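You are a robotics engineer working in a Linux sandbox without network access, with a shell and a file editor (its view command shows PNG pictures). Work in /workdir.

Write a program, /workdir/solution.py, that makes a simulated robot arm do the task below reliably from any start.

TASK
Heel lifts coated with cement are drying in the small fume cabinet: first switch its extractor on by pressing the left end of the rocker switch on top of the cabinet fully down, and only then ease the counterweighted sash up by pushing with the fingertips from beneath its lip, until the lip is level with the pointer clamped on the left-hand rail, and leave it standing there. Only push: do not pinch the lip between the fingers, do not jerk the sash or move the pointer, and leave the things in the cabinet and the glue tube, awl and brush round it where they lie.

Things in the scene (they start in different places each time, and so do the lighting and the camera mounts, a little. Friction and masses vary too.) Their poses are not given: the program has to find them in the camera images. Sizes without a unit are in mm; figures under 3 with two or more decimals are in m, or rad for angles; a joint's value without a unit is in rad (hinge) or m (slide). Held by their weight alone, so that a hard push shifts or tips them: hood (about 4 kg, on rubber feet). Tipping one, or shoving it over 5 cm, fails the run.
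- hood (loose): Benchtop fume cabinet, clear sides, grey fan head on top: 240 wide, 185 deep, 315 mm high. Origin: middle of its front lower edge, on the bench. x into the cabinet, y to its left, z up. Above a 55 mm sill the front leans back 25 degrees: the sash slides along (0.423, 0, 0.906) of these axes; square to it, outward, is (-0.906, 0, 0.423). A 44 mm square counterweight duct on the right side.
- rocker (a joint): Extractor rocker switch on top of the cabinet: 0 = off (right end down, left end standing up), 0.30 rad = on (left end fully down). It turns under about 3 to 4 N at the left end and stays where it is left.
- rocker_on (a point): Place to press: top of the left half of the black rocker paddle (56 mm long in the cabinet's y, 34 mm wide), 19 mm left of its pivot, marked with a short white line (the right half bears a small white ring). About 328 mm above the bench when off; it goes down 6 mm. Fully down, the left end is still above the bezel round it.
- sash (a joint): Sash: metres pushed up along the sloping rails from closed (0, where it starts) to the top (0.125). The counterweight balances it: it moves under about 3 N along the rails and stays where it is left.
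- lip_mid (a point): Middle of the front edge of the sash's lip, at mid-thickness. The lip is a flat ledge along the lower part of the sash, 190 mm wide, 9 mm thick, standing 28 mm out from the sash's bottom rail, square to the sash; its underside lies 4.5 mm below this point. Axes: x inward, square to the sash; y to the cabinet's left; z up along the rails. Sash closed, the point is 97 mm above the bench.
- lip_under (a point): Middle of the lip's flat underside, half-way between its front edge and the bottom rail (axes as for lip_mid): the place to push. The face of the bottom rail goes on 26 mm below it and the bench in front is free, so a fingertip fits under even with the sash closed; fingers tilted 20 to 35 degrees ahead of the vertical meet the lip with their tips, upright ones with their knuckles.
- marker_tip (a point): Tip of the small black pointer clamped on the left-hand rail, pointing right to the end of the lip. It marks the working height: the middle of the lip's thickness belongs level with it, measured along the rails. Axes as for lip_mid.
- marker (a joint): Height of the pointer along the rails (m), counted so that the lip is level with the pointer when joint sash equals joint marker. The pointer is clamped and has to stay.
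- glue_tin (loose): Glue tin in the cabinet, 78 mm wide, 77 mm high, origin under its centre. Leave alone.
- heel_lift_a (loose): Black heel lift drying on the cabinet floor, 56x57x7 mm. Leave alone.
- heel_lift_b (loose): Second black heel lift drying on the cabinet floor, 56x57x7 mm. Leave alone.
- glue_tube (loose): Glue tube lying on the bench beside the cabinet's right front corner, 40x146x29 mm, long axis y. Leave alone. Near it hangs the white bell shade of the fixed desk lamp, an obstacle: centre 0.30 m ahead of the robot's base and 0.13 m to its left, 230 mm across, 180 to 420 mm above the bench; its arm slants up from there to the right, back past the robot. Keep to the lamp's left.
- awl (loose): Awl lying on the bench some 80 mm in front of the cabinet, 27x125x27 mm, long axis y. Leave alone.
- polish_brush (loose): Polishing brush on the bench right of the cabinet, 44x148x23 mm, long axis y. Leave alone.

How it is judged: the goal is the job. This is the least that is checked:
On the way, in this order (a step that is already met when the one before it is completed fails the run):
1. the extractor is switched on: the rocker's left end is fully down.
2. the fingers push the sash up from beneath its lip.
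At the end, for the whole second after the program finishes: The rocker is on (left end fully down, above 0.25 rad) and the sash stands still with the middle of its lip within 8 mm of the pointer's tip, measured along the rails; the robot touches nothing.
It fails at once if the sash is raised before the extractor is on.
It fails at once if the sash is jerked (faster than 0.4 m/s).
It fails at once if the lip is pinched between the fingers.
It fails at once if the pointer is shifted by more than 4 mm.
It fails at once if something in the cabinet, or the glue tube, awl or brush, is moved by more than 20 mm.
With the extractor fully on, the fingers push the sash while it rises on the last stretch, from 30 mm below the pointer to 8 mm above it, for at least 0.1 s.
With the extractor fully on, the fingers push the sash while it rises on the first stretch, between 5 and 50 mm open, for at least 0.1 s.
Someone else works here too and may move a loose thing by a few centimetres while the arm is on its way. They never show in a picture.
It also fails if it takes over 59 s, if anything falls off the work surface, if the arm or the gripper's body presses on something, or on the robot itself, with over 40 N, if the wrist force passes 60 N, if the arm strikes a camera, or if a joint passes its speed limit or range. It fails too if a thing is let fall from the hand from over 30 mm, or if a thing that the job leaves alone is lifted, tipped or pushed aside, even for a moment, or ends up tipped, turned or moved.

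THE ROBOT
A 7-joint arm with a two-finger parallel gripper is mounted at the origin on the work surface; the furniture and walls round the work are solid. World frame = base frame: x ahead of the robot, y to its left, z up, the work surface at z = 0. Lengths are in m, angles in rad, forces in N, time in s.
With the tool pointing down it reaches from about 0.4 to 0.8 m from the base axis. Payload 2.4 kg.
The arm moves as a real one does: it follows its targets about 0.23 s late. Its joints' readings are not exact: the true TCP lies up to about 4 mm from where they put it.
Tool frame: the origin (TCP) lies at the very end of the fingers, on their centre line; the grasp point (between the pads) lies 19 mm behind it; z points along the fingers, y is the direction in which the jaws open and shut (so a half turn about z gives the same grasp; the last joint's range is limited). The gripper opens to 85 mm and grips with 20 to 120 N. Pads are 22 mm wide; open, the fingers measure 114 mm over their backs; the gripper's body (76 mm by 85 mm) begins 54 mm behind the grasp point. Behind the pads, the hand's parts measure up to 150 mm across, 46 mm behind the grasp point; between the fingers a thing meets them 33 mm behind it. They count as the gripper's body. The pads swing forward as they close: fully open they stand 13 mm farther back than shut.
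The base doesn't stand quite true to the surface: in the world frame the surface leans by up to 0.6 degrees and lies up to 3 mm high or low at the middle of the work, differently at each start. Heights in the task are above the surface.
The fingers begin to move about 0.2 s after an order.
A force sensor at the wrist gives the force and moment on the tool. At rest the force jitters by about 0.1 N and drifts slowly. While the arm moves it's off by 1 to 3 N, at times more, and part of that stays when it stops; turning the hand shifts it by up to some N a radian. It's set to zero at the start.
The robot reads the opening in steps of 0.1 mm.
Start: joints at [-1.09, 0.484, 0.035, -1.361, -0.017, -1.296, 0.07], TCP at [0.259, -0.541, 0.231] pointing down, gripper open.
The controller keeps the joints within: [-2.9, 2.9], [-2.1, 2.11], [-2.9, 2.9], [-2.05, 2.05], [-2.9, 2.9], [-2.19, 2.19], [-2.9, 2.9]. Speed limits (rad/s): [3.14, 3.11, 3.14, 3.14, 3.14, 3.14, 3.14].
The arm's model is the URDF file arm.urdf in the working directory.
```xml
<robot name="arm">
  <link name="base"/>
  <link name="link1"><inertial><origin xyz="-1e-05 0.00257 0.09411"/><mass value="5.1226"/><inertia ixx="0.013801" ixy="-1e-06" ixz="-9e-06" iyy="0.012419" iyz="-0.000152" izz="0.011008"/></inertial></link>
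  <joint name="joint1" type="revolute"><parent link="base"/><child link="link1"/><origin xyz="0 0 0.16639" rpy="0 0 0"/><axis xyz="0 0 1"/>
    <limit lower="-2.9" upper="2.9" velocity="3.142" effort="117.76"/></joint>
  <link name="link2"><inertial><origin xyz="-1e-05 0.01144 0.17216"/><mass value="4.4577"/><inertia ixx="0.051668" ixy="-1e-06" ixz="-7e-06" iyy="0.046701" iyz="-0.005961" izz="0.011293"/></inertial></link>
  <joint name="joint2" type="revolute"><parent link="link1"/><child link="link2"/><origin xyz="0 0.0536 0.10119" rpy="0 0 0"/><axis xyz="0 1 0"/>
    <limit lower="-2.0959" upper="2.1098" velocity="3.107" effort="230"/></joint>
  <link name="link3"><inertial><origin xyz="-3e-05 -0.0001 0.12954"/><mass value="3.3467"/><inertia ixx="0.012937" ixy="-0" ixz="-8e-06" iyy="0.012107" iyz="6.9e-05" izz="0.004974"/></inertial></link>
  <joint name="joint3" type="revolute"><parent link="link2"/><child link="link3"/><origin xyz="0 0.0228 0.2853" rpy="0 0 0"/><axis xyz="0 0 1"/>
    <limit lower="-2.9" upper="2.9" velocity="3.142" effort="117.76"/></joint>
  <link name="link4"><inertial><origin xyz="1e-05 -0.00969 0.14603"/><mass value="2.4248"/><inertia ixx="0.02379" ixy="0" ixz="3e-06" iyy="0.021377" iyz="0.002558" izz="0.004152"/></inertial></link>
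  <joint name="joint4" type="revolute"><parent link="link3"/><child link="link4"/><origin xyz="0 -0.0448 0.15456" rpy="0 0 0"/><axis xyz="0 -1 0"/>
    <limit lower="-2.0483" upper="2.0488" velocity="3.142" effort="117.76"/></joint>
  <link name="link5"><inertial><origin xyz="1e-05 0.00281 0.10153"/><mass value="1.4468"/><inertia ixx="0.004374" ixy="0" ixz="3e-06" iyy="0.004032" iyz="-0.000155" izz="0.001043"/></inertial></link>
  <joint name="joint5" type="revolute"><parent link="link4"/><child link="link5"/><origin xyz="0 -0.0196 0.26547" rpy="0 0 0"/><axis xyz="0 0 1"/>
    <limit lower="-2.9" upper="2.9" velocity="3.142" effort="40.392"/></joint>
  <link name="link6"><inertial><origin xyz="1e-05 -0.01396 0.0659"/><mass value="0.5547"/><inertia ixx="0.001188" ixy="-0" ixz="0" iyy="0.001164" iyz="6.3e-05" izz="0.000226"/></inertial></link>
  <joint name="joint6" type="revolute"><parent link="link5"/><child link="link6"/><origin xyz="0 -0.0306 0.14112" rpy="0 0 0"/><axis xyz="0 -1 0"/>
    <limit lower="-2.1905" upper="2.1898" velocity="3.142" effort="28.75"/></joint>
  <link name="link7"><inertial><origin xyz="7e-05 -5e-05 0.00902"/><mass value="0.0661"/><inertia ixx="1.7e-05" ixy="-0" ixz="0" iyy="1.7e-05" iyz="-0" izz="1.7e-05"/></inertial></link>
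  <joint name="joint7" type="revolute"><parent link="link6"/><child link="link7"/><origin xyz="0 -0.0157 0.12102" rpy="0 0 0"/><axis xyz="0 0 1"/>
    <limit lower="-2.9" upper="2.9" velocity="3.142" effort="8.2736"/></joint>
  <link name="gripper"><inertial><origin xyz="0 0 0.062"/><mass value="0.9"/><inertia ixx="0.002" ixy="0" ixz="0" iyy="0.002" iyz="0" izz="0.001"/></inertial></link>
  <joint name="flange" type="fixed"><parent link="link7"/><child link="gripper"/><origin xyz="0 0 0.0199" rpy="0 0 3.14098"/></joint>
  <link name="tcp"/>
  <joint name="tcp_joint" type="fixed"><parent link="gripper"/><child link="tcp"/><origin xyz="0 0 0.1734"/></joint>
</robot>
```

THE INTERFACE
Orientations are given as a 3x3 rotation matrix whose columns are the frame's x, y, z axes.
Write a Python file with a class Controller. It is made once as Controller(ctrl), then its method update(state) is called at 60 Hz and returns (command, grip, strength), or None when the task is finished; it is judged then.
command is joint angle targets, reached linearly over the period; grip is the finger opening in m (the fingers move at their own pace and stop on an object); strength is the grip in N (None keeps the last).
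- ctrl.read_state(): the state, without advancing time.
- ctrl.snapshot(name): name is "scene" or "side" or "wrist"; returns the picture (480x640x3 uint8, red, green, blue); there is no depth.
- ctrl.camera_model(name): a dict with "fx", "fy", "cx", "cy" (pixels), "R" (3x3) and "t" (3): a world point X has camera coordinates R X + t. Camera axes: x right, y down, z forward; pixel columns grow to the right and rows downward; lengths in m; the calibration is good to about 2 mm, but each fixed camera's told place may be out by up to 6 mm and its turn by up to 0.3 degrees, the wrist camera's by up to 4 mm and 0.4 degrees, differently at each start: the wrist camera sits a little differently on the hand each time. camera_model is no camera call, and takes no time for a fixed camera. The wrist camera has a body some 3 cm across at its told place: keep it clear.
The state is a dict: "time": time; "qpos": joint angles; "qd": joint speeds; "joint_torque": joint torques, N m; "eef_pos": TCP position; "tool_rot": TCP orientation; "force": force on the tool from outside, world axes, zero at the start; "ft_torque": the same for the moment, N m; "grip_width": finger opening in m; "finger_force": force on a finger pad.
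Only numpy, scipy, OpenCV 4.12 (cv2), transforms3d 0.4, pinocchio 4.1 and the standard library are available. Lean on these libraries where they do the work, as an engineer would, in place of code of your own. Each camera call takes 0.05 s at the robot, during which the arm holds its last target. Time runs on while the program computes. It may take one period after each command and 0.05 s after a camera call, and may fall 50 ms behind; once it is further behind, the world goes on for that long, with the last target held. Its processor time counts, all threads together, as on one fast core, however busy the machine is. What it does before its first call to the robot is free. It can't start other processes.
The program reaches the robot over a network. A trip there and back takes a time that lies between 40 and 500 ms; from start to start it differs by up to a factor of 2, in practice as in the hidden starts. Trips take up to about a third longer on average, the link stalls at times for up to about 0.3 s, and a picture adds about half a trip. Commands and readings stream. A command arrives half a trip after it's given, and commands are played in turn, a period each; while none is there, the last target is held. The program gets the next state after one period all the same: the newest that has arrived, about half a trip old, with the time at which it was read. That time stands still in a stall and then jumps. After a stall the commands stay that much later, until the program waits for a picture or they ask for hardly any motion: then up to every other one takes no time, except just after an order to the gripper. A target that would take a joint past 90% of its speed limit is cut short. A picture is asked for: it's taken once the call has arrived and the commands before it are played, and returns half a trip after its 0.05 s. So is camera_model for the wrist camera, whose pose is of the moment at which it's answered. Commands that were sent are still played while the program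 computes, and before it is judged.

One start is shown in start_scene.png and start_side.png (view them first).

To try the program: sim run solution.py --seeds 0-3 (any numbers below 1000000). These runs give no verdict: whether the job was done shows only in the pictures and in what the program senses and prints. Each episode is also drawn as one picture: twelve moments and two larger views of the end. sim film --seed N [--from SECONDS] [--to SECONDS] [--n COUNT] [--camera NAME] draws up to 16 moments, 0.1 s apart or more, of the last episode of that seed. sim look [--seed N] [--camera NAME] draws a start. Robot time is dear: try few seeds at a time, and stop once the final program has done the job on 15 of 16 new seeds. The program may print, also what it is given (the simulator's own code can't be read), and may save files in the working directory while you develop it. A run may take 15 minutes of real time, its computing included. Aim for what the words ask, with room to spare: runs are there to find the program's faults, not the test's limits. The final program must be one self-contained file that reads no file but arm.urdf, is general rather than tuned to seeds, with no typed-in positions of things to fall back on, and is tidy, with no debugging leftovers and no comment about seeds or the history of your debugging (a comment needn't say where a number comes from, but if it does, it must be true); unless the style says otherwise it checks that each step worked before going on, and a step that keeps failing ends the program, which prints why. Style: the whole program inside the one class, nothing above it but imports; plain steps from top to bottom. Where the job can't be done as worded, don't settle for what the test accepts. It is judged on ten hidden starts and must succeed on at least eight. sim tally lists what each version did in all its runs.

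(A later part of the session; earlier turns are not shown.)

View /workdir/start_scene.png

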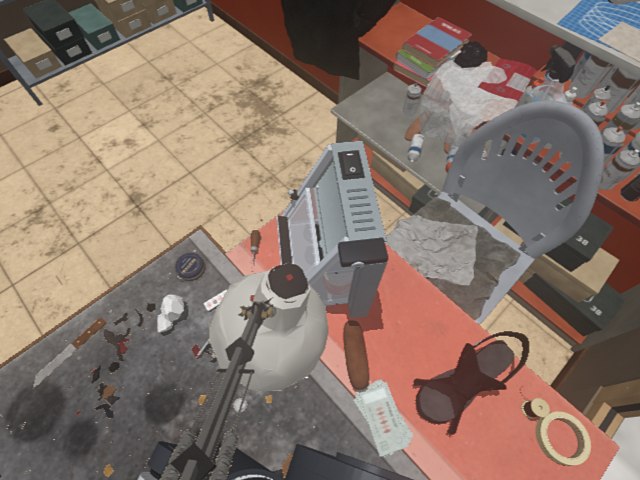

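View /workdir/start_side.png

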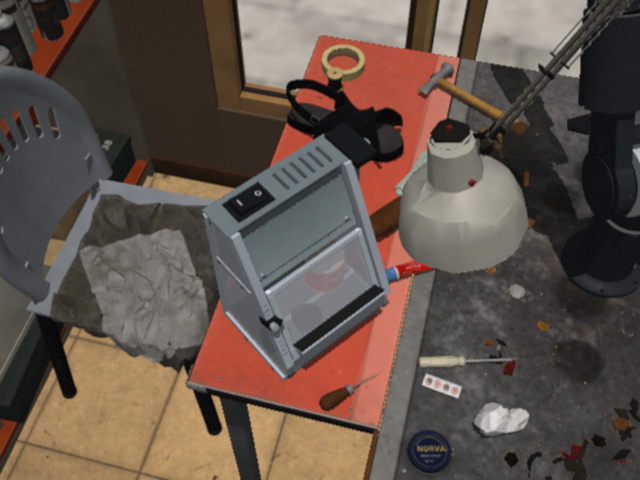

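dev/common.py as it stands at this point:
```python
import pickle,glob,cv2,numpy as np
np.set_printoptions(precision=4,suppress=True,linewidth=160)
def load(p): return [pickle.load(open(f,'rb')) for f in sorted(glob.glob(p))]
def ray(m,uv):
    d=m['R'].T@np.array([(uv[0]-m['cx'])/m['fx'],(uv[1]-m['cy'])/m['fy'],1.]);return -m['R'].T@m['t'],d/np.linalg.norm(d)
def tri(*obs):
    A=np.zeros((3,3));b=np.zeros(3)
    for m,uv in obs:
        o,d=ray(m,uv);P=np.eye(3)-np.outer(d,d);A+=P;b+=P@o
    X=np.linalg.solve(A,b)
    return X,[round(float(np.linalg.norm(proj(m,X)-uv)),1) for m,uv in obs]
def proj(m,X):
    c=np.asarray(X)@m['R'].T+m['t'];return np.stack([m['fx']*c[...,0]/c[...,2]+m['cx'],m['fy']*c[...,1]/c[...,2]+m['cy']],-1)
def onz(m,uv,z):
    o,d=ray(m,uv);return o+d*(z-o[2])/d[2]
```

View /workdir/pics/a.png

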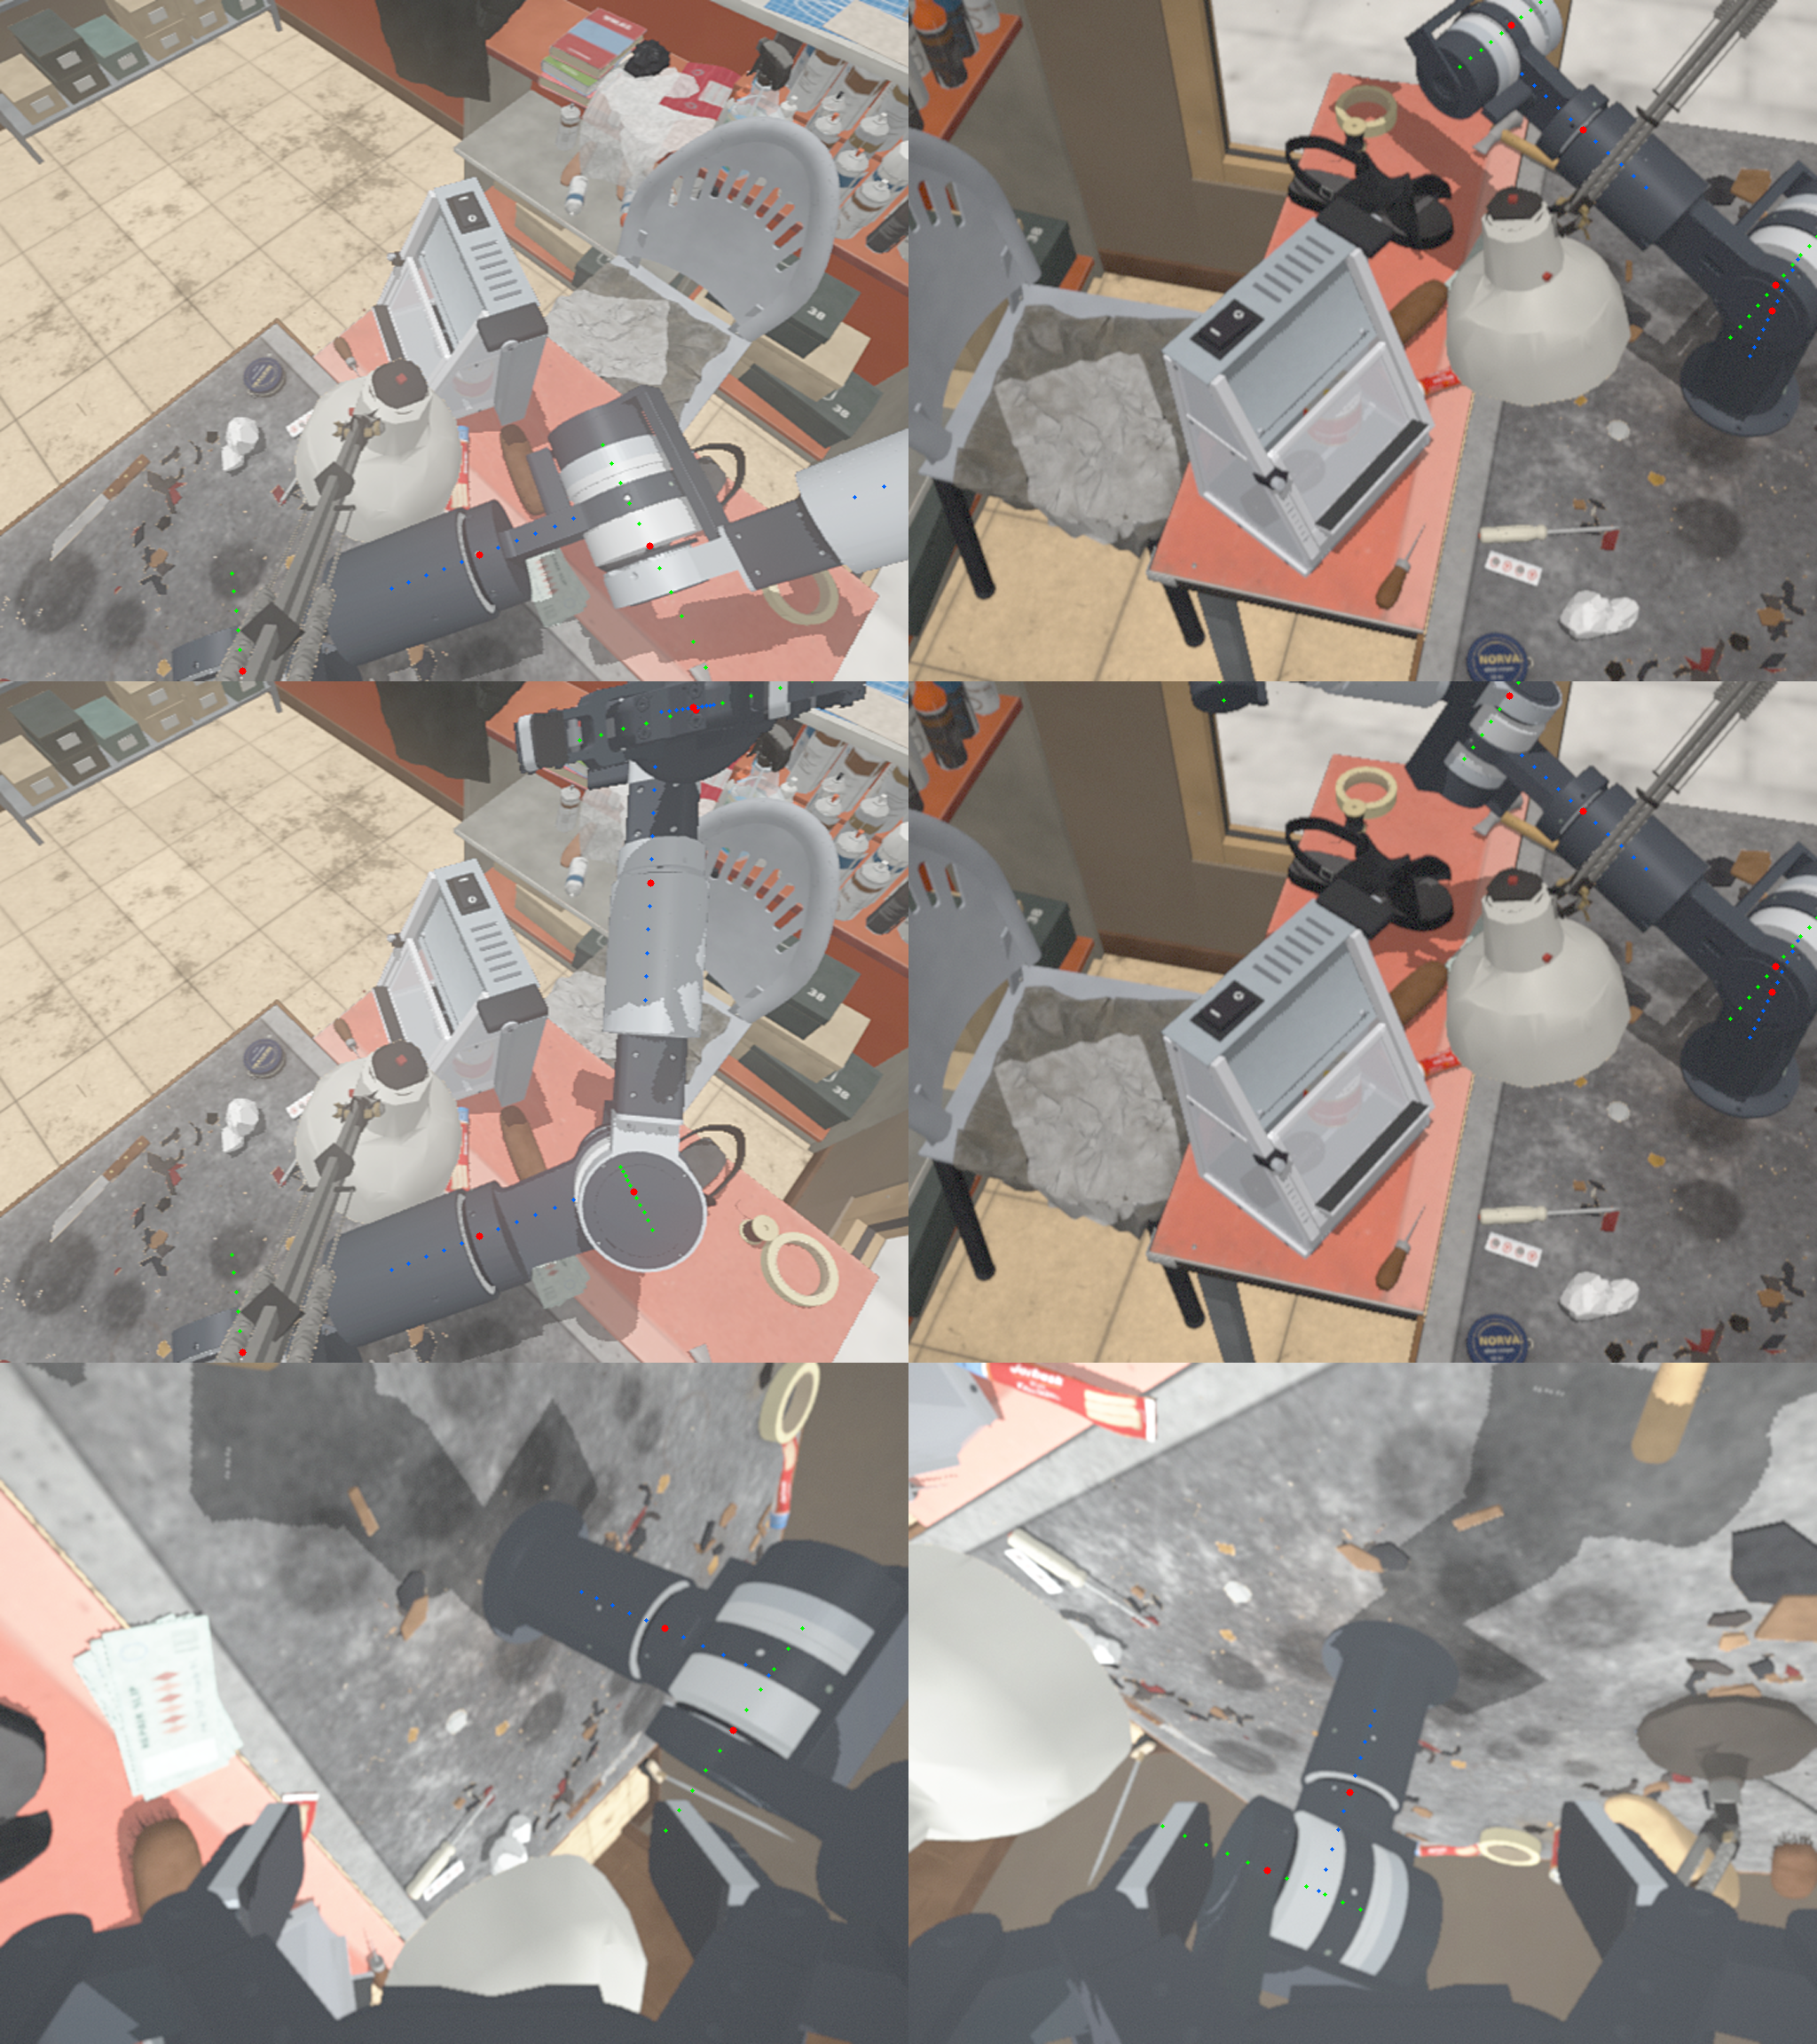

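```bash
cd /workdir; cat > dev/t6.py <<'E'
from common import *
d=load('data/p2*')[-1]['shots'];p=load('data/p1*')[-1]['shots']
top=np.array([0.3356,0.1101,0.4128]);rim=np.array([.292,.135,.205])
ax=(rim-top)/np.linalg.norm(rim-top);L=np.linalg.norm(rim-top);print(L)
u=np.cross(ax,[1,0,0]);u/=np.linalg.norm(u);v=np.cross(ax,u)
prof=[(0.005,.035),(.02,.042),(.085,.05),(.115,.085),(.15,.105),(L,.116)]
out=[]
for n,im,m,st in (d[0],d[1],p[4],p[7],p[3],p[2],d[7],p[9]):
    k=1.;im=(255*(im[:,:,::-1]/255.)**.7).astype(np.uint8).copy()
    for h,r in prof:
        a=np.linspace(0,6.283,40)[:,None];P=top+ax*h+r*(np.cos(a)*u+np.sin(a)*v)
        if ((P@m['R'].T+m['t'])[:,2]<.05).any():continue
        cv2.polylines(im,[proj(m,P).astype(np.int32)],1,(0,0,255))
    for A,B in (((.275,.105,.405),(.10,-.075,.675)),((.085,-.095,.675),(-.15,-.31,.08))):
        P=np.linspace(A,B,20);P=P[(P@m['R'].T+m['t'])[:,2]>.05]
        for x in proj(m,P):cv2.circle(im,tuple(int(c) for c in x),2,(0,255,0),-1)
    out.append(im)
cv2.imwrite('pics/a.png',np.vstack([np.hstack(out[i:i+2]) for i in (0,2,4,6)]))
import pinocchio as pin
M=pin.buildModelFromUrdf('arm.urdf');Dd=M.createData()
for st,q in load('data/p1*')[-1]['log'][::40]:
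    print(round(st['time'],1),st['qpos'][:4],(st['joint_torque']-pin.computeGeneralizedGravity(M,Dd,st['qpos']))[:5].round(1))
E
python dev/t6.py
```

View /workdir/pics/a.png

```text
0.2137798166338441
0.0 [-1.0903  0.4845  0.0354 -1.3619] [-0.1 -4.   0.   0.1 -0. ]
1.1 [-1.0903  0.4845  0.0354 -1.3619] [-0.1 -3.8  0.1 -0.7  0. ]
1.8 [-1.0903  0.4845  0.1397 -1.3618] [-0.1 -3.8  3.8 -0.7  0. ]
2.5 [-1.0904  0.4845  0.3132 -1.3618] [-0.  -3.7 10.  -0.7  0. ]
3.2 [-1.0903  0.4845  0.592  -1.3618] [-0.1 -3.6  1.6 -0.8  0.5]
3.8 [-1.0903  0.4845  0.5989 -1.3618] [-0.1 -3.6  2.5 -0.8  0.7]
4.5 [-1.0903  0.4844  0.599  -1.3618] [-0.1 -3.6  2.5 -0.8  0.7]
5.5 [-1.0903  0.4845  0.6    -1.3618] [-0.2 -2.8  2.5 -1.4  0.7]
6.2 [-1.0903  0.4845  0.6    -1.3618] [-0.2 -2.8  2.5 -1.4  0.7]
6.9 [-1.0903  0.4845  0.6    -1.3618] [-0.2 -2.8  2.5 -1.4  0.7]
7.9 [-1.0903  0.4845  0.6    -1.3618] [-0.2 -2.   2.5 -2.   1. ]
8.6 [-1.0903  0.4844  0.6    -1.3618] [-0.2 -2.   2.5 -2.   0.5]
9.6 [-1.0903  0.4844  0.6    -1.3618] [-0.3 -1.1  2.7 -2.5  0.7]
10.3 [-1.0903  0.4844  0.6    -1.3618] [-0.3 -0.9  2.7 -2.6  0.5]
11.3 [-1.0903  0.4844  0.6    -1.3621] [-0.3 -0.   2.9 -2.   0.7]
12.0 [-1.0903  0.4844  0.6    -1.3621] [-0.3  0.1  3.  -1.8  0.7]
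12.6 [-1.0903  0.4844  0.6    -1.3621] [-0.3  0.1  2.9 -1.8  0.7]
13.7 [-1.0903  0.4844  0.6    -1.3621] [-0.3  1.   3.2 -0.5  0.7]
14.4 [-1.0903  0.4844  0.6004 -1.3621] [-0.3  1.2  2.3 -0.2 -0.6]
15.4 [-1.0903  0.4844  0.6004 -1.3621] [-0.3  2.1 -0.   1.1 -1.1]
16.1 [-1.0903  0.4844  0.6005 -1.3621] [-0.3  2.2 -0.3  1.3 -0.6]
17.1 [-1.0903  0.4845  0.6005 -1.3621] [-0.4  2.9 -0.4  2.5 -1. ]
17.8 [-1.0903  0.4844  0.8635 -1.3621] [-0.4  3.   2.2  2.7 -0.7]
18.8 [-1.0903  0.4844  0.9998 -1.3617] [-0.4  4.1  2.5  2.  -0.9]
19.5 [-1.0903  0.4844  1.     -1.3617] [-0.4  4.3  2.4  1.9  0.1]
20.6 [-1.0903  0.4846  1.     -1.3617] [-0.5  4.   2.4  1.1 -1.9]
21.2 [-1.0903  0.4848  1.     -1.3617] [-0.5  3.9  2.5  1.  -0.4]
22.1 [-1.0903  0.4848  1.     -1.3617] [-0.5  1.1  2.5  0.2 -0.6]
22.9 [-1.0903  0.4848  1.     -1.3617] [-0.5  1.1  2.5  0.2 -0.7]
23.6 [-1.0903  0.4848  1.     -1.3617] [-0.5  1.1  2.5  0.2 -0.7]
24.8 [-1.0903  0.4848  1.     -1.3617] [-0.6 -1.9  2.5 -0.7  2. ]
25.5 [-1.0903  0.4848  1.     -1.3617] [-0.6 -2.4  2.5 -0.8  0.6]
26.5 [-1.0903  0.4844  1.     -1.3617] [-0.6 -3.8  2.5 -1.6  0.8]
27.2 [-1.0903  0.4844  1.     -1.3617] [-0.6 -3.8  2.5 -1.6  0.8]
27.9 [-1.0903  0.4844  1.     -1.3617] [-0.6 -3.8  2.5 -1.6  0.8]
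29.2 [-1.0903  0.4844  1.     -1.362 ] [-0.6 -2.2  2.5 -2.1 -1.8]
30.4 [-1.0903  0.4844  1.     -1.362 ] [-0.7 -1.2  2.5 -1.3 -0.7]
31.0 [-1.0903  0.4844  1.     -1.362 ] [-0.7 -0.6  2.5 -0.9  1.6]
31.7 [-1.0903  0.4844  1.     -1.362 ] [-0.7 -0.6  2.5 -0.9  0.4]
32.7 [-1.0903  0.4844  1.     -1.362 ] [-0.8  0.8  2.6 -0.1  0.7]
```

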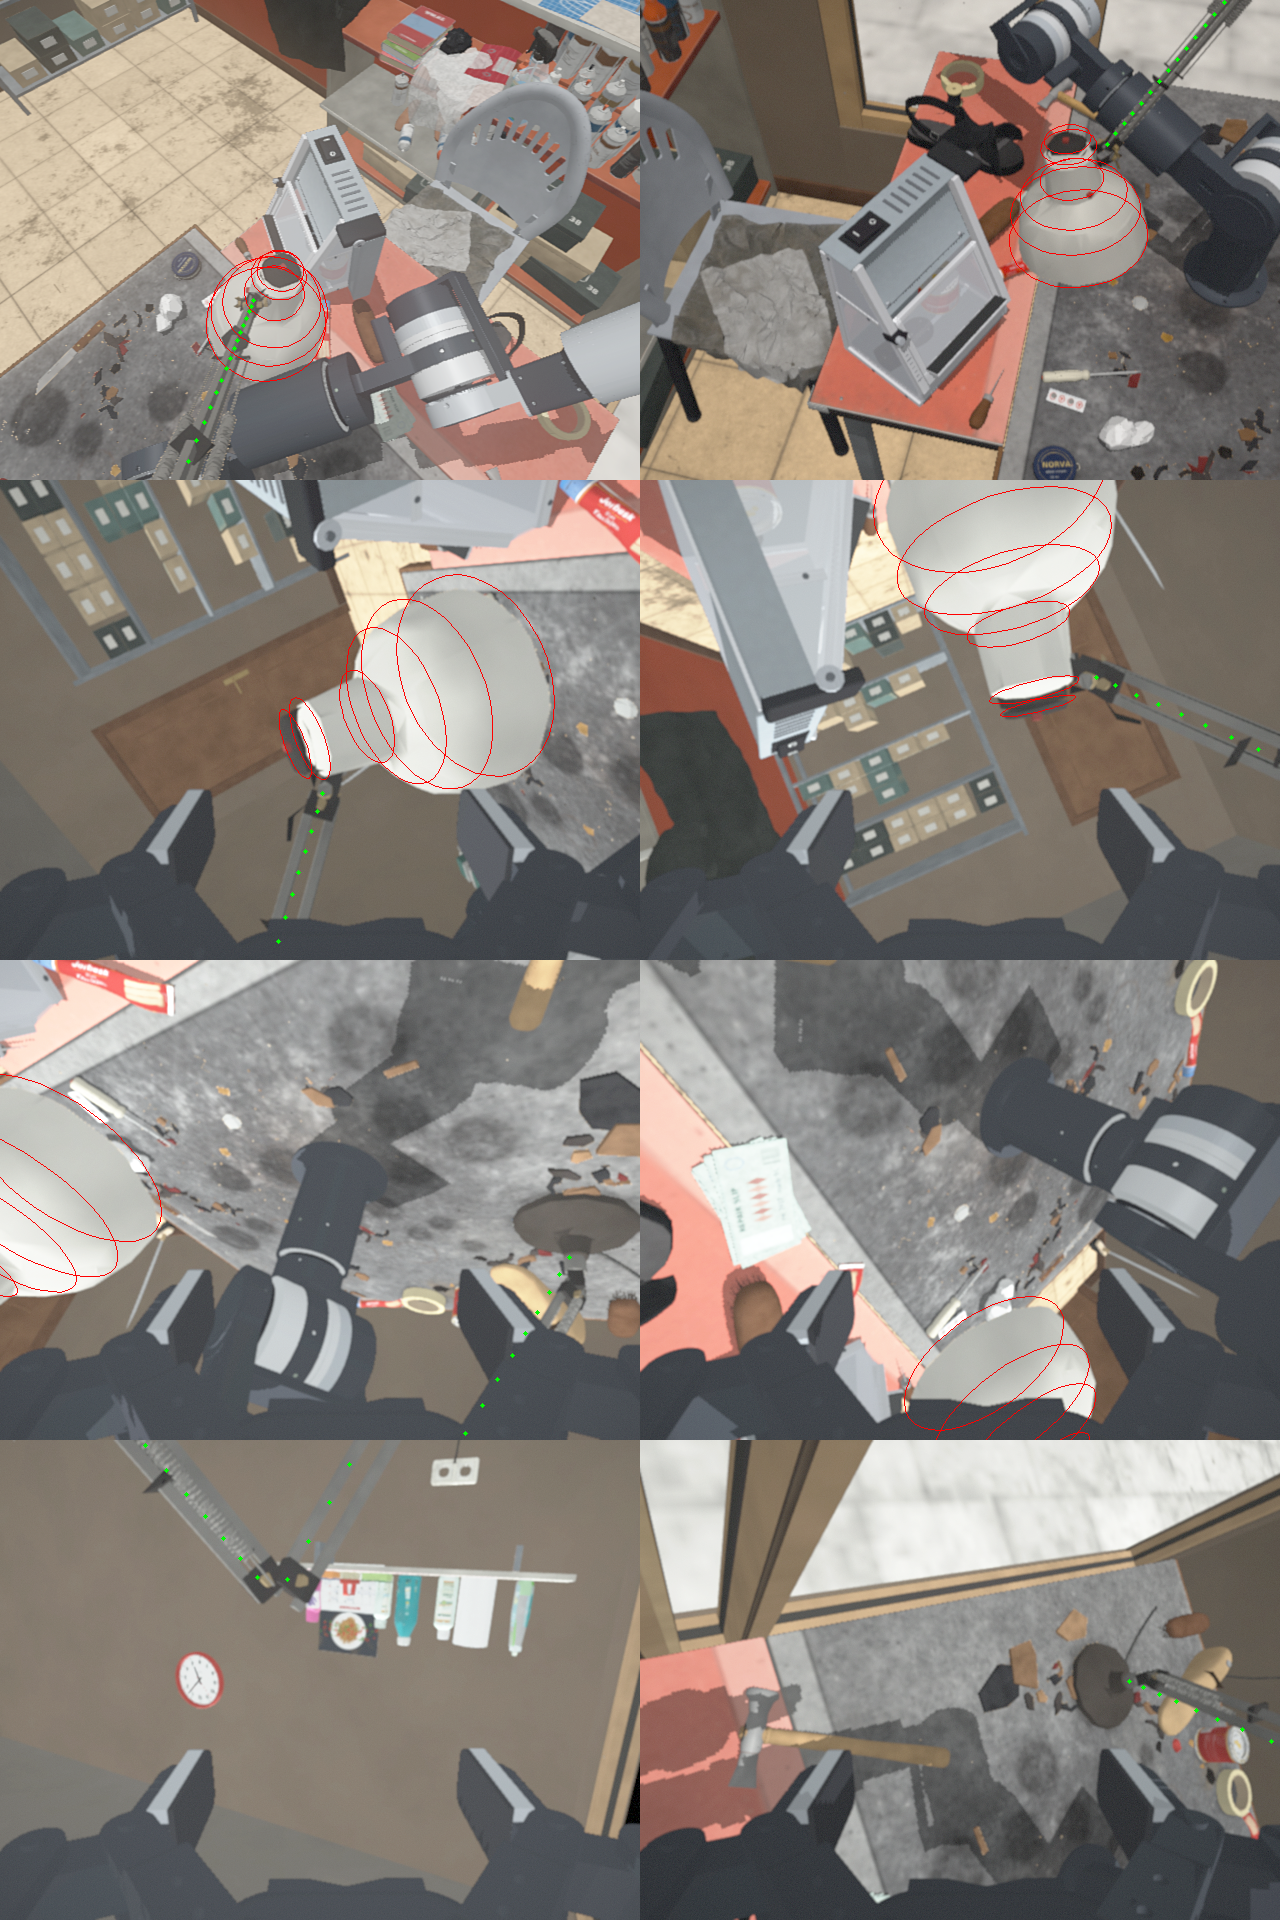

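```bash
cd /workdir; cat > dev/geo.py <<'E'
from common import *
import pinocchio as pin
from scipy.optimize import minimize
M=pin.buildModelFromUrdf('arm.urdf');Dd=M.createData();TCP=M.getFrameId('tcp')
def seg(j,a,b,r,n): return [(j,np.array(a)+(np.array(b)-np.array(a))*t,r) for t in np.linspace(0,1,n)]
SP=(seg(2,(0,.0228,0.0),(0,.0228,.13),.05,5)+seg(2,(0,.0228,.13),(0,.0228,.30),.054,10)+seg(3,(0,0,.03),(0,0,.11),.042,4)
 +seg(4,(0,-.01,0),(0,.095,0),.056,6)+seg(4,(0,-.0196,.05),(0,-.0196,.28),.041,14)+seg(5,(0,0,.03),(0,0,.1),.033,4)+seg(6,(0,0,0),(0,.065,0),.044,4)
 +seg(6,(0,-.0157,.04),(0,-.0157,.14),.036,6)+seg(7,(0,0,.04),(0,0,.09),.044,3))
J=np.array([s[0] for s in SP]);PL=np.array([s[1] for s in SP]);RR=np.array([s[2] for s in SP])
top=np.array([0.3356,0.1101,0.4128]);rim=np.array([.292,.135,.205]);ax=(rim-top)/np.linalg.norm(rim-top)
prof=np.array([(0,0),(0.003,.035),(.02,.042),(.085,.05),(.115,.085),(.15,.105),(.214,.116),(.214,0)])
def dseg(P,a,b):
    a=np.array(a);b=np.array(b);t=np.clip((P-a)@(b-a)/((b-a)@(b-a)),0,1);return np.linalg.norm(P-a-t[:,None]*(b-a),axis=1)
def dshade(P):
    h=(P-top)@ax;r=np.linalg.norm(P-top-h[:,None]*ax,axis=1);Q=np.c_[h,r]
    d=np.min([dseg(Q,prof[i],prof[i+1]) for i in range(len(prof)-1)],0)
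    ins=(h>0)&(h<.214)&(r<np.interp(h,prof[:-1,0],prof[:-1,1]));return np.where(ins,-d,d)
def dlamp(P): return np.stack([dshade(P),dseg(P,(.275,.105,.405),(.10,-.075,.675))-.02,dseg(P,(.085,-.095,.675),(-.15,-.31,.08))-.02])
def fk(q):
    pin.framesForwardKinematics(M,Dd,q)
    Rs=np.array([Dd.oMi[i].rotation for i in range(8)]);ts=np.array([Dd.oMi[i].translation for i in range(8)])
    return np.einsum('nij,nj->ni',Rs[J],PL)+ts[J],Dd.oMf[TCP].translation.copy(),Dd.oMf[TCP].rotation.copy()
def cab(o,yaw):
    c,s=np.cos(yaw),np.sin(yaw);return np.array([o[0],o[1],0]),np.array([[c,-s,0],[s,c,0],[0,0,1]])
def dcab(P,o,R):
    L=(P-o)@R
    return np.max([-L[:,0],L[:,0]-.185,L[:,1]-.12,-L[:,1]-.165,L[:,2]-.325,-.906*L[:,0]+.423*(L[:,2]-.055)],0)
LIM=np.array([2.9,2.1,2.9,2.05,2.9,2.19,2.9])-.03
E
cat > dev/t7.py <<'E'
from geo import *
import sys
rng=np.random.default_rng(0)
def solve(o,yaw,alpha,bmax,sash=0):
    o,R=cab(o,yaw);best=[]
    for k in range(40):
        def cons(x):
            P,p,T=fk(x[:7]);d=R.T@T[:,2];l=R.T@(p-o)
            return np.r_[(dlamp(P)-RR).ravel()-x[7],dcab(P,o,R)-RR-x[7],.08-abs(l[1]),d[0]+d[2]*np.tan(alpha),np.sin(bmax)-abs(d[1])]
        def eq(x):
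            P,p,T=fk(x[:7]);l=R.T@(p-o);return np.array([l[0]-(-.003+.423*sash),l[2]-(.075+.906*sash)])
        s=rng.choice([-1,1])
        x=np.r_[rng.uniform(-.7,-.1),rng.uniform(.7,1.3),s*rng.uniform(1,2),-s*rng.uniform(1,2),rng.uniform(-2.5,2.5),rng.uniform(-2,2),0,-.05]
        r=minimize(lambda x:-x[7],x,method='SLSQP',bounds=[(-1.2,-.05),(.5,1.7)]+[(-l,l) for l in LIM[2:]]+[(-.2,.1)],constraints=[dict(type='ineq',fun=cons),dict(type='eq',fun=eq)],options=dict(maxiter=80))
        if r.success:best.append(r.x)
    best.sort(key=lambda x:-x[7])
    if not best: print('none');return
    x=best[0];P,p,T=fk(x[:7]);print(np.degrees([yaw,alpha,bmax]).round(),x.round(3),'tip',(R.T@(p-o)).round(3),'dir',(R.T@T[:,2]).round(2),flush=True)
for o,yaw in (((.455,.292),-.61),((.46,.30),-.35)):
  for a,b in ((20,0),(20,30),(20,60),(30,60)):
    solve(o,yaw,np.radians(a),np.radians(b)+.01)
E
python dev/t7.py
cat > dev/t8.py <<'E'
from common import *
for d in load('data/p0*'):
    im,m=d['side'][0],d['side'][1]
    g=im.max(2);n,l,s,c=cv2.connectedComponentsWithStats((g<62).astype(np.uint8))
    for i in range(1,n):
        if 400<s[i,4]<2000 and 280<c[i,0]<380 and 280<c[i,1]<370:
            P=np.array([onz(m,u[::-1],.095) for u in np.argwhere(l==i)])[:,:2];w,v=np.linalg.eigh(np.cov(P.T));v=v[:,1]*np.sign(v[1,1]);print(P.mean(0),np.degrees(np.arctan2(-v[0],v[1])))
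E
python dev/t8.py
```

```text
[-35.  20.   1.] [-0.271  1.149 -1.782  1.854 -1.516  1.444  0.     0.022] tip [-0.003  0.024  0.075] dir [ 0.34  0.01 -0.94]
[-35.  20.  31.] [-0.3    1.109 -1.796  1.899 -1.519  1.373 -0.     0.022] tip [-0.003  0.022  0.075] dir [ 0.34  0.05 -0.94]
[-35.  20.  61.] [-0.271  1.15  -1.78   1.854 -1.548  1.399  0.     0.022] tip [-0.003  0.042  0.075] dir [ 0.34  0.07 -0.94]
[-35.  30.  61.] [-0.201  1.172  1.629 -1.925  1.786  2.048  0.     0.006] tip [-0.003 -0.08   0.075] dir [ 0.48 -0.28 -0.83]
[-20.  20.   1.] [-0.297  1.11  -1.79   1.904 -1.533  1.335  0.     0.022] tip [-0.003  0.027  0.075] dir [ 0.34  0.01 -0.94]
[-20.  20.  31.] [-0.298  1.108 -1.798  1.905 -1.503  1.406  0.     0.021] tip [-0.003  0.     0.075] dir [ 0.34 -0.07 -0.94]
[-20.  20.  61.] [-0.297  1.111 -1.789  1.904 -1.546  1.302 -0.     0.022] tip [-0.003  0.038  0.075] dir [ 0.34  0.05 -0.94]
[-20.  30.  61.] [-0.227  1.135 -1.792  1.978 -1.745  1.404  0.     0.01 ] tip [-0.003  0.04   0.075] dir [ 0.5   0.06 -0.86]
[0.4523 0.2991] -34.23937039034613
[0.491  0.3115] -27.131480733292268
[0.4681 0.3151] -22.154737531434517
[0.4478 0.3023] -26.708939377552266
[0.4809 0.3092] -32.85703739605079
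[0.4643 0.2894] -30.264549249667855
[0.4867 0.2932] -35.823429214972116
[0.474 0.315] -33.80058181887238
```

```bash
cd /workdir; cat > dev/t9.py <<'E'
from geo import *
from scipy.spatial.transform import Rotation as Ro
rng=np.random.default_rng(0)
def toolR(alpha,beta=0,flip=False):
    z=np.array([np.sin(alpha),np.tan(beta),-np.cos(alpha)]);z/=np.linalg.norm(z)
    x=np.array([-np.cos(alpha),0,-np.sin(alpha)])*(-1 if flip else 1);return np.c_[x,np.cross(z,x),z]
def solve(o,yaw,tip,Rt,tag,seeds=None):
    o,R=cab(o,yaw);best={}
    for s in (-1,1):
      for w in (-1,1):
       for k in range(3):
        def cons(x):
            P,p,T=fk(x[:7]);return np.r_[(dlamp(P)-RR).ravel()-x[7],dcab(P[:-3],o,R)-RR[:-3]-x[7]]
        def eq(x):
            P,p,T=fk(x[:7]);return np.r_[R.T@(p-o)-tip,.3*pin.log3((R@Rt).T@T)]
        x=np.r_[-.3,1.1,s*1.7,-s*1.8,-w*s*-1.5,w*1.4,rng.uniform(-2.5,2.5),-.05]
        r=minimize(lambda x:-x[7],x,method='SLSQP',bounds=[(-1.2,.05),(.5,1.7)]+[(-l,l) for l in LIM[2:]]+[(-.2,.1)],constraints=[dict(type='ineq',fun=cons),dict(type='eq',fun=eq)],options=dict(maxiter=80))
        if r.success:
            key=(np.sign(r.x[3]),np.sign(r.x[5]))
            if key not in best or best[key][7]<r.x[7]:best[key]=r.x
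    for key,x in sorted(best.items()):
        P,p,T=fk(x[:7]);D=dlamp(P)-RR
        print(tag,x.round(3),[(int(a),int(J[b]),int(b)) for a,b in np.argwhere(D<x[7]+.001)],flush=True)
if __name__=='__main__':
  for o,yaw in (((.48,.30),-.5),((.455,.29),-.62),((.46,.32),-.38),((.50,.32),-.6)):
    print(o,yaw)
    for a in (22,27):
      for y in (0,.04):
        solve(o,yaw,(-.003,y,.075),toolR(np.radians(a)),f'a{a} y{y}')
  o,yaw=(.48,.30),-.5
  for a,b in ((0,0),(10,10),(15,20)):
    solve(o,yaw,(.15,.08,.33),toolR(np.radians(a),np.radians(b)),f'rocker {a} {b}')
E
python dev/t9.py
```

```text
(0.48, 0.3) -0.5
a22 y0 [-0.303  1.209  1.745 -1.889  1.635  1.81   2.079  0.019] [(0, 2, 10), (0, 4, 31), (0, 4, 32)]
a22 y0 [-0.302  1.108 -1.808  1.89  -1.54   1.389  2.058  0.022] [(0, 4, 32), (0, 4, 33), (1, 2, 12), (1, 2, 13)]
a22 y0.04 [-0.225  1.251  1.745 -2.003 -1.5   -1.843 -0.875  0.001] [(0, 2, 10), (0, 2, 11), (0, 4, 31)]
a22 y0.04 [-0.219  1.156  1.649 -1.773  1.652  1.741  2.042  0.011] [(0, 2, 14), (1, 2, 13)]
a22 y0.04 [-0.217  1.125 -1.836  2.001  1.573 -1.394 -0.892  0.006] [(0, 4, 31), (0, 4, 32), (1, 2, 13)]
a22 y0.04 [-0.221  1.156 -1.812  1.775 -1.555  1.427  2.026  0.012] [(0, 2, 14), (1, 2, 13)]
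a27 y0 [-0.264  1.215  1.738 -1.916  1.564  1.863  2.124  0.012] [(0, 2, 10), (0, 2, 11), (0, 4, 31)]
a27 y0 [-0.259  1.127 -1.808  1.915 -1.629  1.455  2.137  0.016] [(0, 4, 32), (1, 2, 12), (1, 2, 13)]
a27 y0.04 [ 0.05   0.68   1.098 -1.99  -1.203 -1.215 -0.89  -0.022] [(1, 2, 14)]
a27 y0.04 [-0.181  1.152  1.635 -1.799  1.587  1.78   2.089  0.002] [(0, 2, 14), (1, 2, 13)]
a27 y0.04 [ 0.05   0.697 -2.37   1.982  1.842 -0.936 -0.991 -0.024] [(1, 2, 14)]
a27 y0.04 [-0.18   1.152 -1.83   1.799 -1.628  1.466  2.096  0.002] [(0, 2, 14), (1, 2, 13)]
(0.455, 0.29) -0.62
a22 y0 [-0.292  1.182  1.733 -1.919  1.693  1.828  2.242  0.01 ] [(0, 4, 31), (0, 4, 32)]
a22 y0 [-0.293  1.103 -1.803  1.922 -1.513  1.432  2.205  0.019] [(0, 4, 32), (0, 4, 33), (1, 2, 12), (1, 2, 13)]
a22 y0.04 [-0.217  1.156  1.659 -1.802  1.684  1.786  2.189  0.011] [(0, 2, 14), (1, 2, 13)]
a22 y0.04 [ 0.05   0.65  -2.398  1.97   2.03  -0.913 -1.03  -0.017] [(1, 2, 14)]
a22 y0.04 [-0.22   1.156 -1.804  1.804 -1.534  1.474  2.166  0.012] [(0, 2, 14), (1, 2, 13)]
a27 y0 [-0.244  1.189  1.721 -1.936  1.629  1.889  2.285  0.006] [(0, 4, 30), (0, 4, 31)]
a27 y0 [-0.243  1.135 -1.799  1.936 -1.598  1.517  2.278  0.013] [(0, 4, 31), (0, 4, 32), (1, 2, 13)]
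a27 y0.04 [-0.172  1.152  1.638 -1.817  1.626  1.831  2.231  0.   ] [(0, 2, 14), (1, 2, 13)]
a27 y0.04 [ 0.05   0.695 -2.346  2.001  1.876 -0.995 -0.879 -0.024] [(1, 2, 14)]
a27 y0.04 [-0.172  1.152 -1.827  1.818 -1.596  1.517  2.226  0.   ] [(0, 2, 14), (1, 2, 13)]
(0.46, 0.32) -0.38
a22 y0 [-0.277  1.232  1.781 -1.928  1.618  1.819  2.026  0.012] [(0, 2, 10), (0, 2, 11), (0, 4, 31), (0, 4, 32)]
a22 y0 [-0.278  1.114 -1.786  1.929 -1.563  1.379  2.014  0.018] [(0, 4, 32), (0, 4, 33), (1, 2, 12), (1, 2, 13)]
a22 y0.04 [ 0.05   0.634  1.105 -2.006 -1.113 -1.116 -1.027 -0.015] [(1, 2, 14)]
a22 y0.04 [-0.191  1.153  1.668 -1.817  1.651  1.724  2.     0.005] [(0, 2, 14), (1, 2, 13)]
a22 y0.04 [ 0.05   0.657 -2.36   1.995  1.953 -0.854 -1.164 -0.018] [(1, 2, 14)]
a22 y0.04 [-0.193  1.153 -1.796  1.819 -1.57   1.41   1.988  0.005] [(0, 2, 14), (1, 2, 13)]
a27 y0 [ 0.05   0.575  0.983 -1.924  2.022  1.087  1.977 -0.005] [(1, 2, 14)]
a27 y0 [-0.237  1.134 -1.784  1.959 -1.656  1.445  2.096  0.012] [(0, 4, 31), (0, 4, 32), (1, 2, 13)]
a27 y0.04 [-0.156  1.151  1.658 -1.849  1.583  1.763  2.051 -0.004] [(0, 2, 14), (1, 2, 13), (1, 2, 14)]
a27 y0.04 [-0.154  1.151 -1.811  1.848 -1.649  1.449  2.062 -0.004] [(0, 2, 14), (1, 2, 13), (1, 2, 14)]
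(0.5, 0.32) -0.6
a22 y0 [-0.238  1.253  1.748 -1.998 -1.48  -1.871 -0.793  0.003] [(0, 2, 10), (0, 2, 11), (0, 4, 31)]
a22 y0 [-0.231  1.157  1.647 -1.768  1.665  1.767  2.12   0.014] [(0, 2, 14), (1, 2, 13)]
a22 y0 [ 0.05   0.66  -2.429  1.931  2.038 -0.897 -1.095 -0.019] [(1, 2, 14)]
a22 y0 [-0.233  1.157 -1.814  1.77  -1.541  1.455  2.101  0.015] [(0, 2, 14), (1, 2, 13)]
a22 y0.04 [-0.153  1.151  1.612 -1.872 -1.443 -1.744 -0.845 -0.004] [(0, 2, 14), (1, 2, 13), (1, 2, 14)]
a22 y0.04 [-0.15   1.151  1.586 -1.642  1.654  1.744  2.066 -0.005] [(0, 2, 14), (1, 2, 13), (1, 2, 14)]
a22 y0.04 [-0.151  1.151 -1.86   1.869  1.601 -1.431 -0.869 -0.005] [(0, 2, 14), (1, 2, 13), (1, 2, 14)]
a22 y0.04 [-0.152  1.151 -1.869  1.645 -1.511  1.431  2.044 -0.004] [(0, 2, 14), (1, 2, 13), (1, 2, 14)]
a27 y0 [ 0.05   0.679  1.083 -1.976 -1.17  -1.242 -0.831 -0.022] [(1, 2, 14)]
a27 y0 [-0.189  1.153  1.628 -1.787  1.604  1.809  2.164  0.004] [(0, 2, 14), (1, 2, 13)]
a27 y0 [ 0.05   0.698 -2.382  1.967  1.88  -0.967 -0.942 -0.025] [(1, 2, 14)]
a27 y0 [-0.189  1.153 -1.835  1.787 -1.607  1.495  2.164  0.004] [(0, 2, 14), (1, 2, 13)]
a27 y0.04 [-0.113  1.155  1.585 -1.89  -1.505 -1.79  -0.802 -0.013] [(0, 2, 14), (1, 2, 13), (1, 2, 14)]
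a27 y0.04 [-0.112  1.155  1.576 -1.662  1.584  1.79   2.107 -0.013] [(0, 2, 14), (1, 2, 13), (1, 2, 14)]
a27 y0.04 [-0.113  1.155 -1.887  1.89   1.532 -1.476 -0.806 -0.013] [(0, 2, 14), (1, 2, 13), (1, 2, 14)]
a27 y0.04 [-0.112  1.155 -1.881  1.662 -1.587  1.476  2.107 -0.014] [(0, 2, 14), (1, 2, 13), (1, 2, 14)]
rocker 0 0 [-0.149  1.091  1.987 -0.977 -1.35  -2.16  -1.643 -0.014] [(1, 2, 13), (1, 2, 14)]
rocker 0 0 [-0.141  1.088  1.936 -0.744  1.669  2.16   1.224 -0.017] [(1, 2, 13), (1, 2, 14)]
rocker 0 0 [-0.115  1.155 -1.42   0.953  1.841 -1.924 -1.722 -0.013] [(0, 2, 14), (1, 2, 13), (1, 2, 14)]
rocker 0 0 [-0.131  1.152 -1.499  0.751 -1.324  1.92   1.18  -0.009] [(0, 2, 14), (1, 2, 13), (1, 2, 14)]
rocker 10 10 [-0.321  1.139  2.12  -1.356 -1.418 -2.007 -1.494  0.031] [(0, 2, 9), (0, 2, 10), (1, 2, 12)]
rocker 10 10 [-0.317  1.141  2.099 -1.126  1.619  2.011  1.396  0.03 ] [(0, 2, 9), (0, 2, 10), (1, 2, 12), (1, 2, 13)]
rocker 10 10 [-0.313  1.142 -1.343  1.347  1.771 -1.701 -1.554  0.03 ] [(0, 2, 9), (0, 2, 10), (1, 2, 12), (1, 2, 13)]
rocker 10 10 [-0.322  1.139 -1.391  1.133 -1.379  1.697  1.36   0.031] [(0, 2, 9), (0, 2, 10), (1, 2, 12)]
rocker 15 20 [-0.501  1.078  2.098 -1.6   -1.346 -1.73  -1.426  0.057] [(0, 2, 5), (0, 2, 6), (1, 2, 11), (1, 2, 12)]
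rocker 15 20 [-0.492  1.082  2.056 -1.37   1.754  1.737  1.485  0.056] [(0, 2, 6), (0, 2, 7), (1, 2, 11), (1, 2, 12)]
rocker 15 20 [-0.491  1.082 -1.356  1.592  1.78  -1.43  -1.493  0.056] [(0, 2, 6), (0, 2, 7), (1, 2, 11), (1, 2, 12)]
rocker 15 20 [-0.502  1.078 -1.409  1.38  -1.318  1.424  1.419  0.057] [(0, 2, 5), (0, 2, 6), (1, 2, 11), (1, 2, 12)]
```

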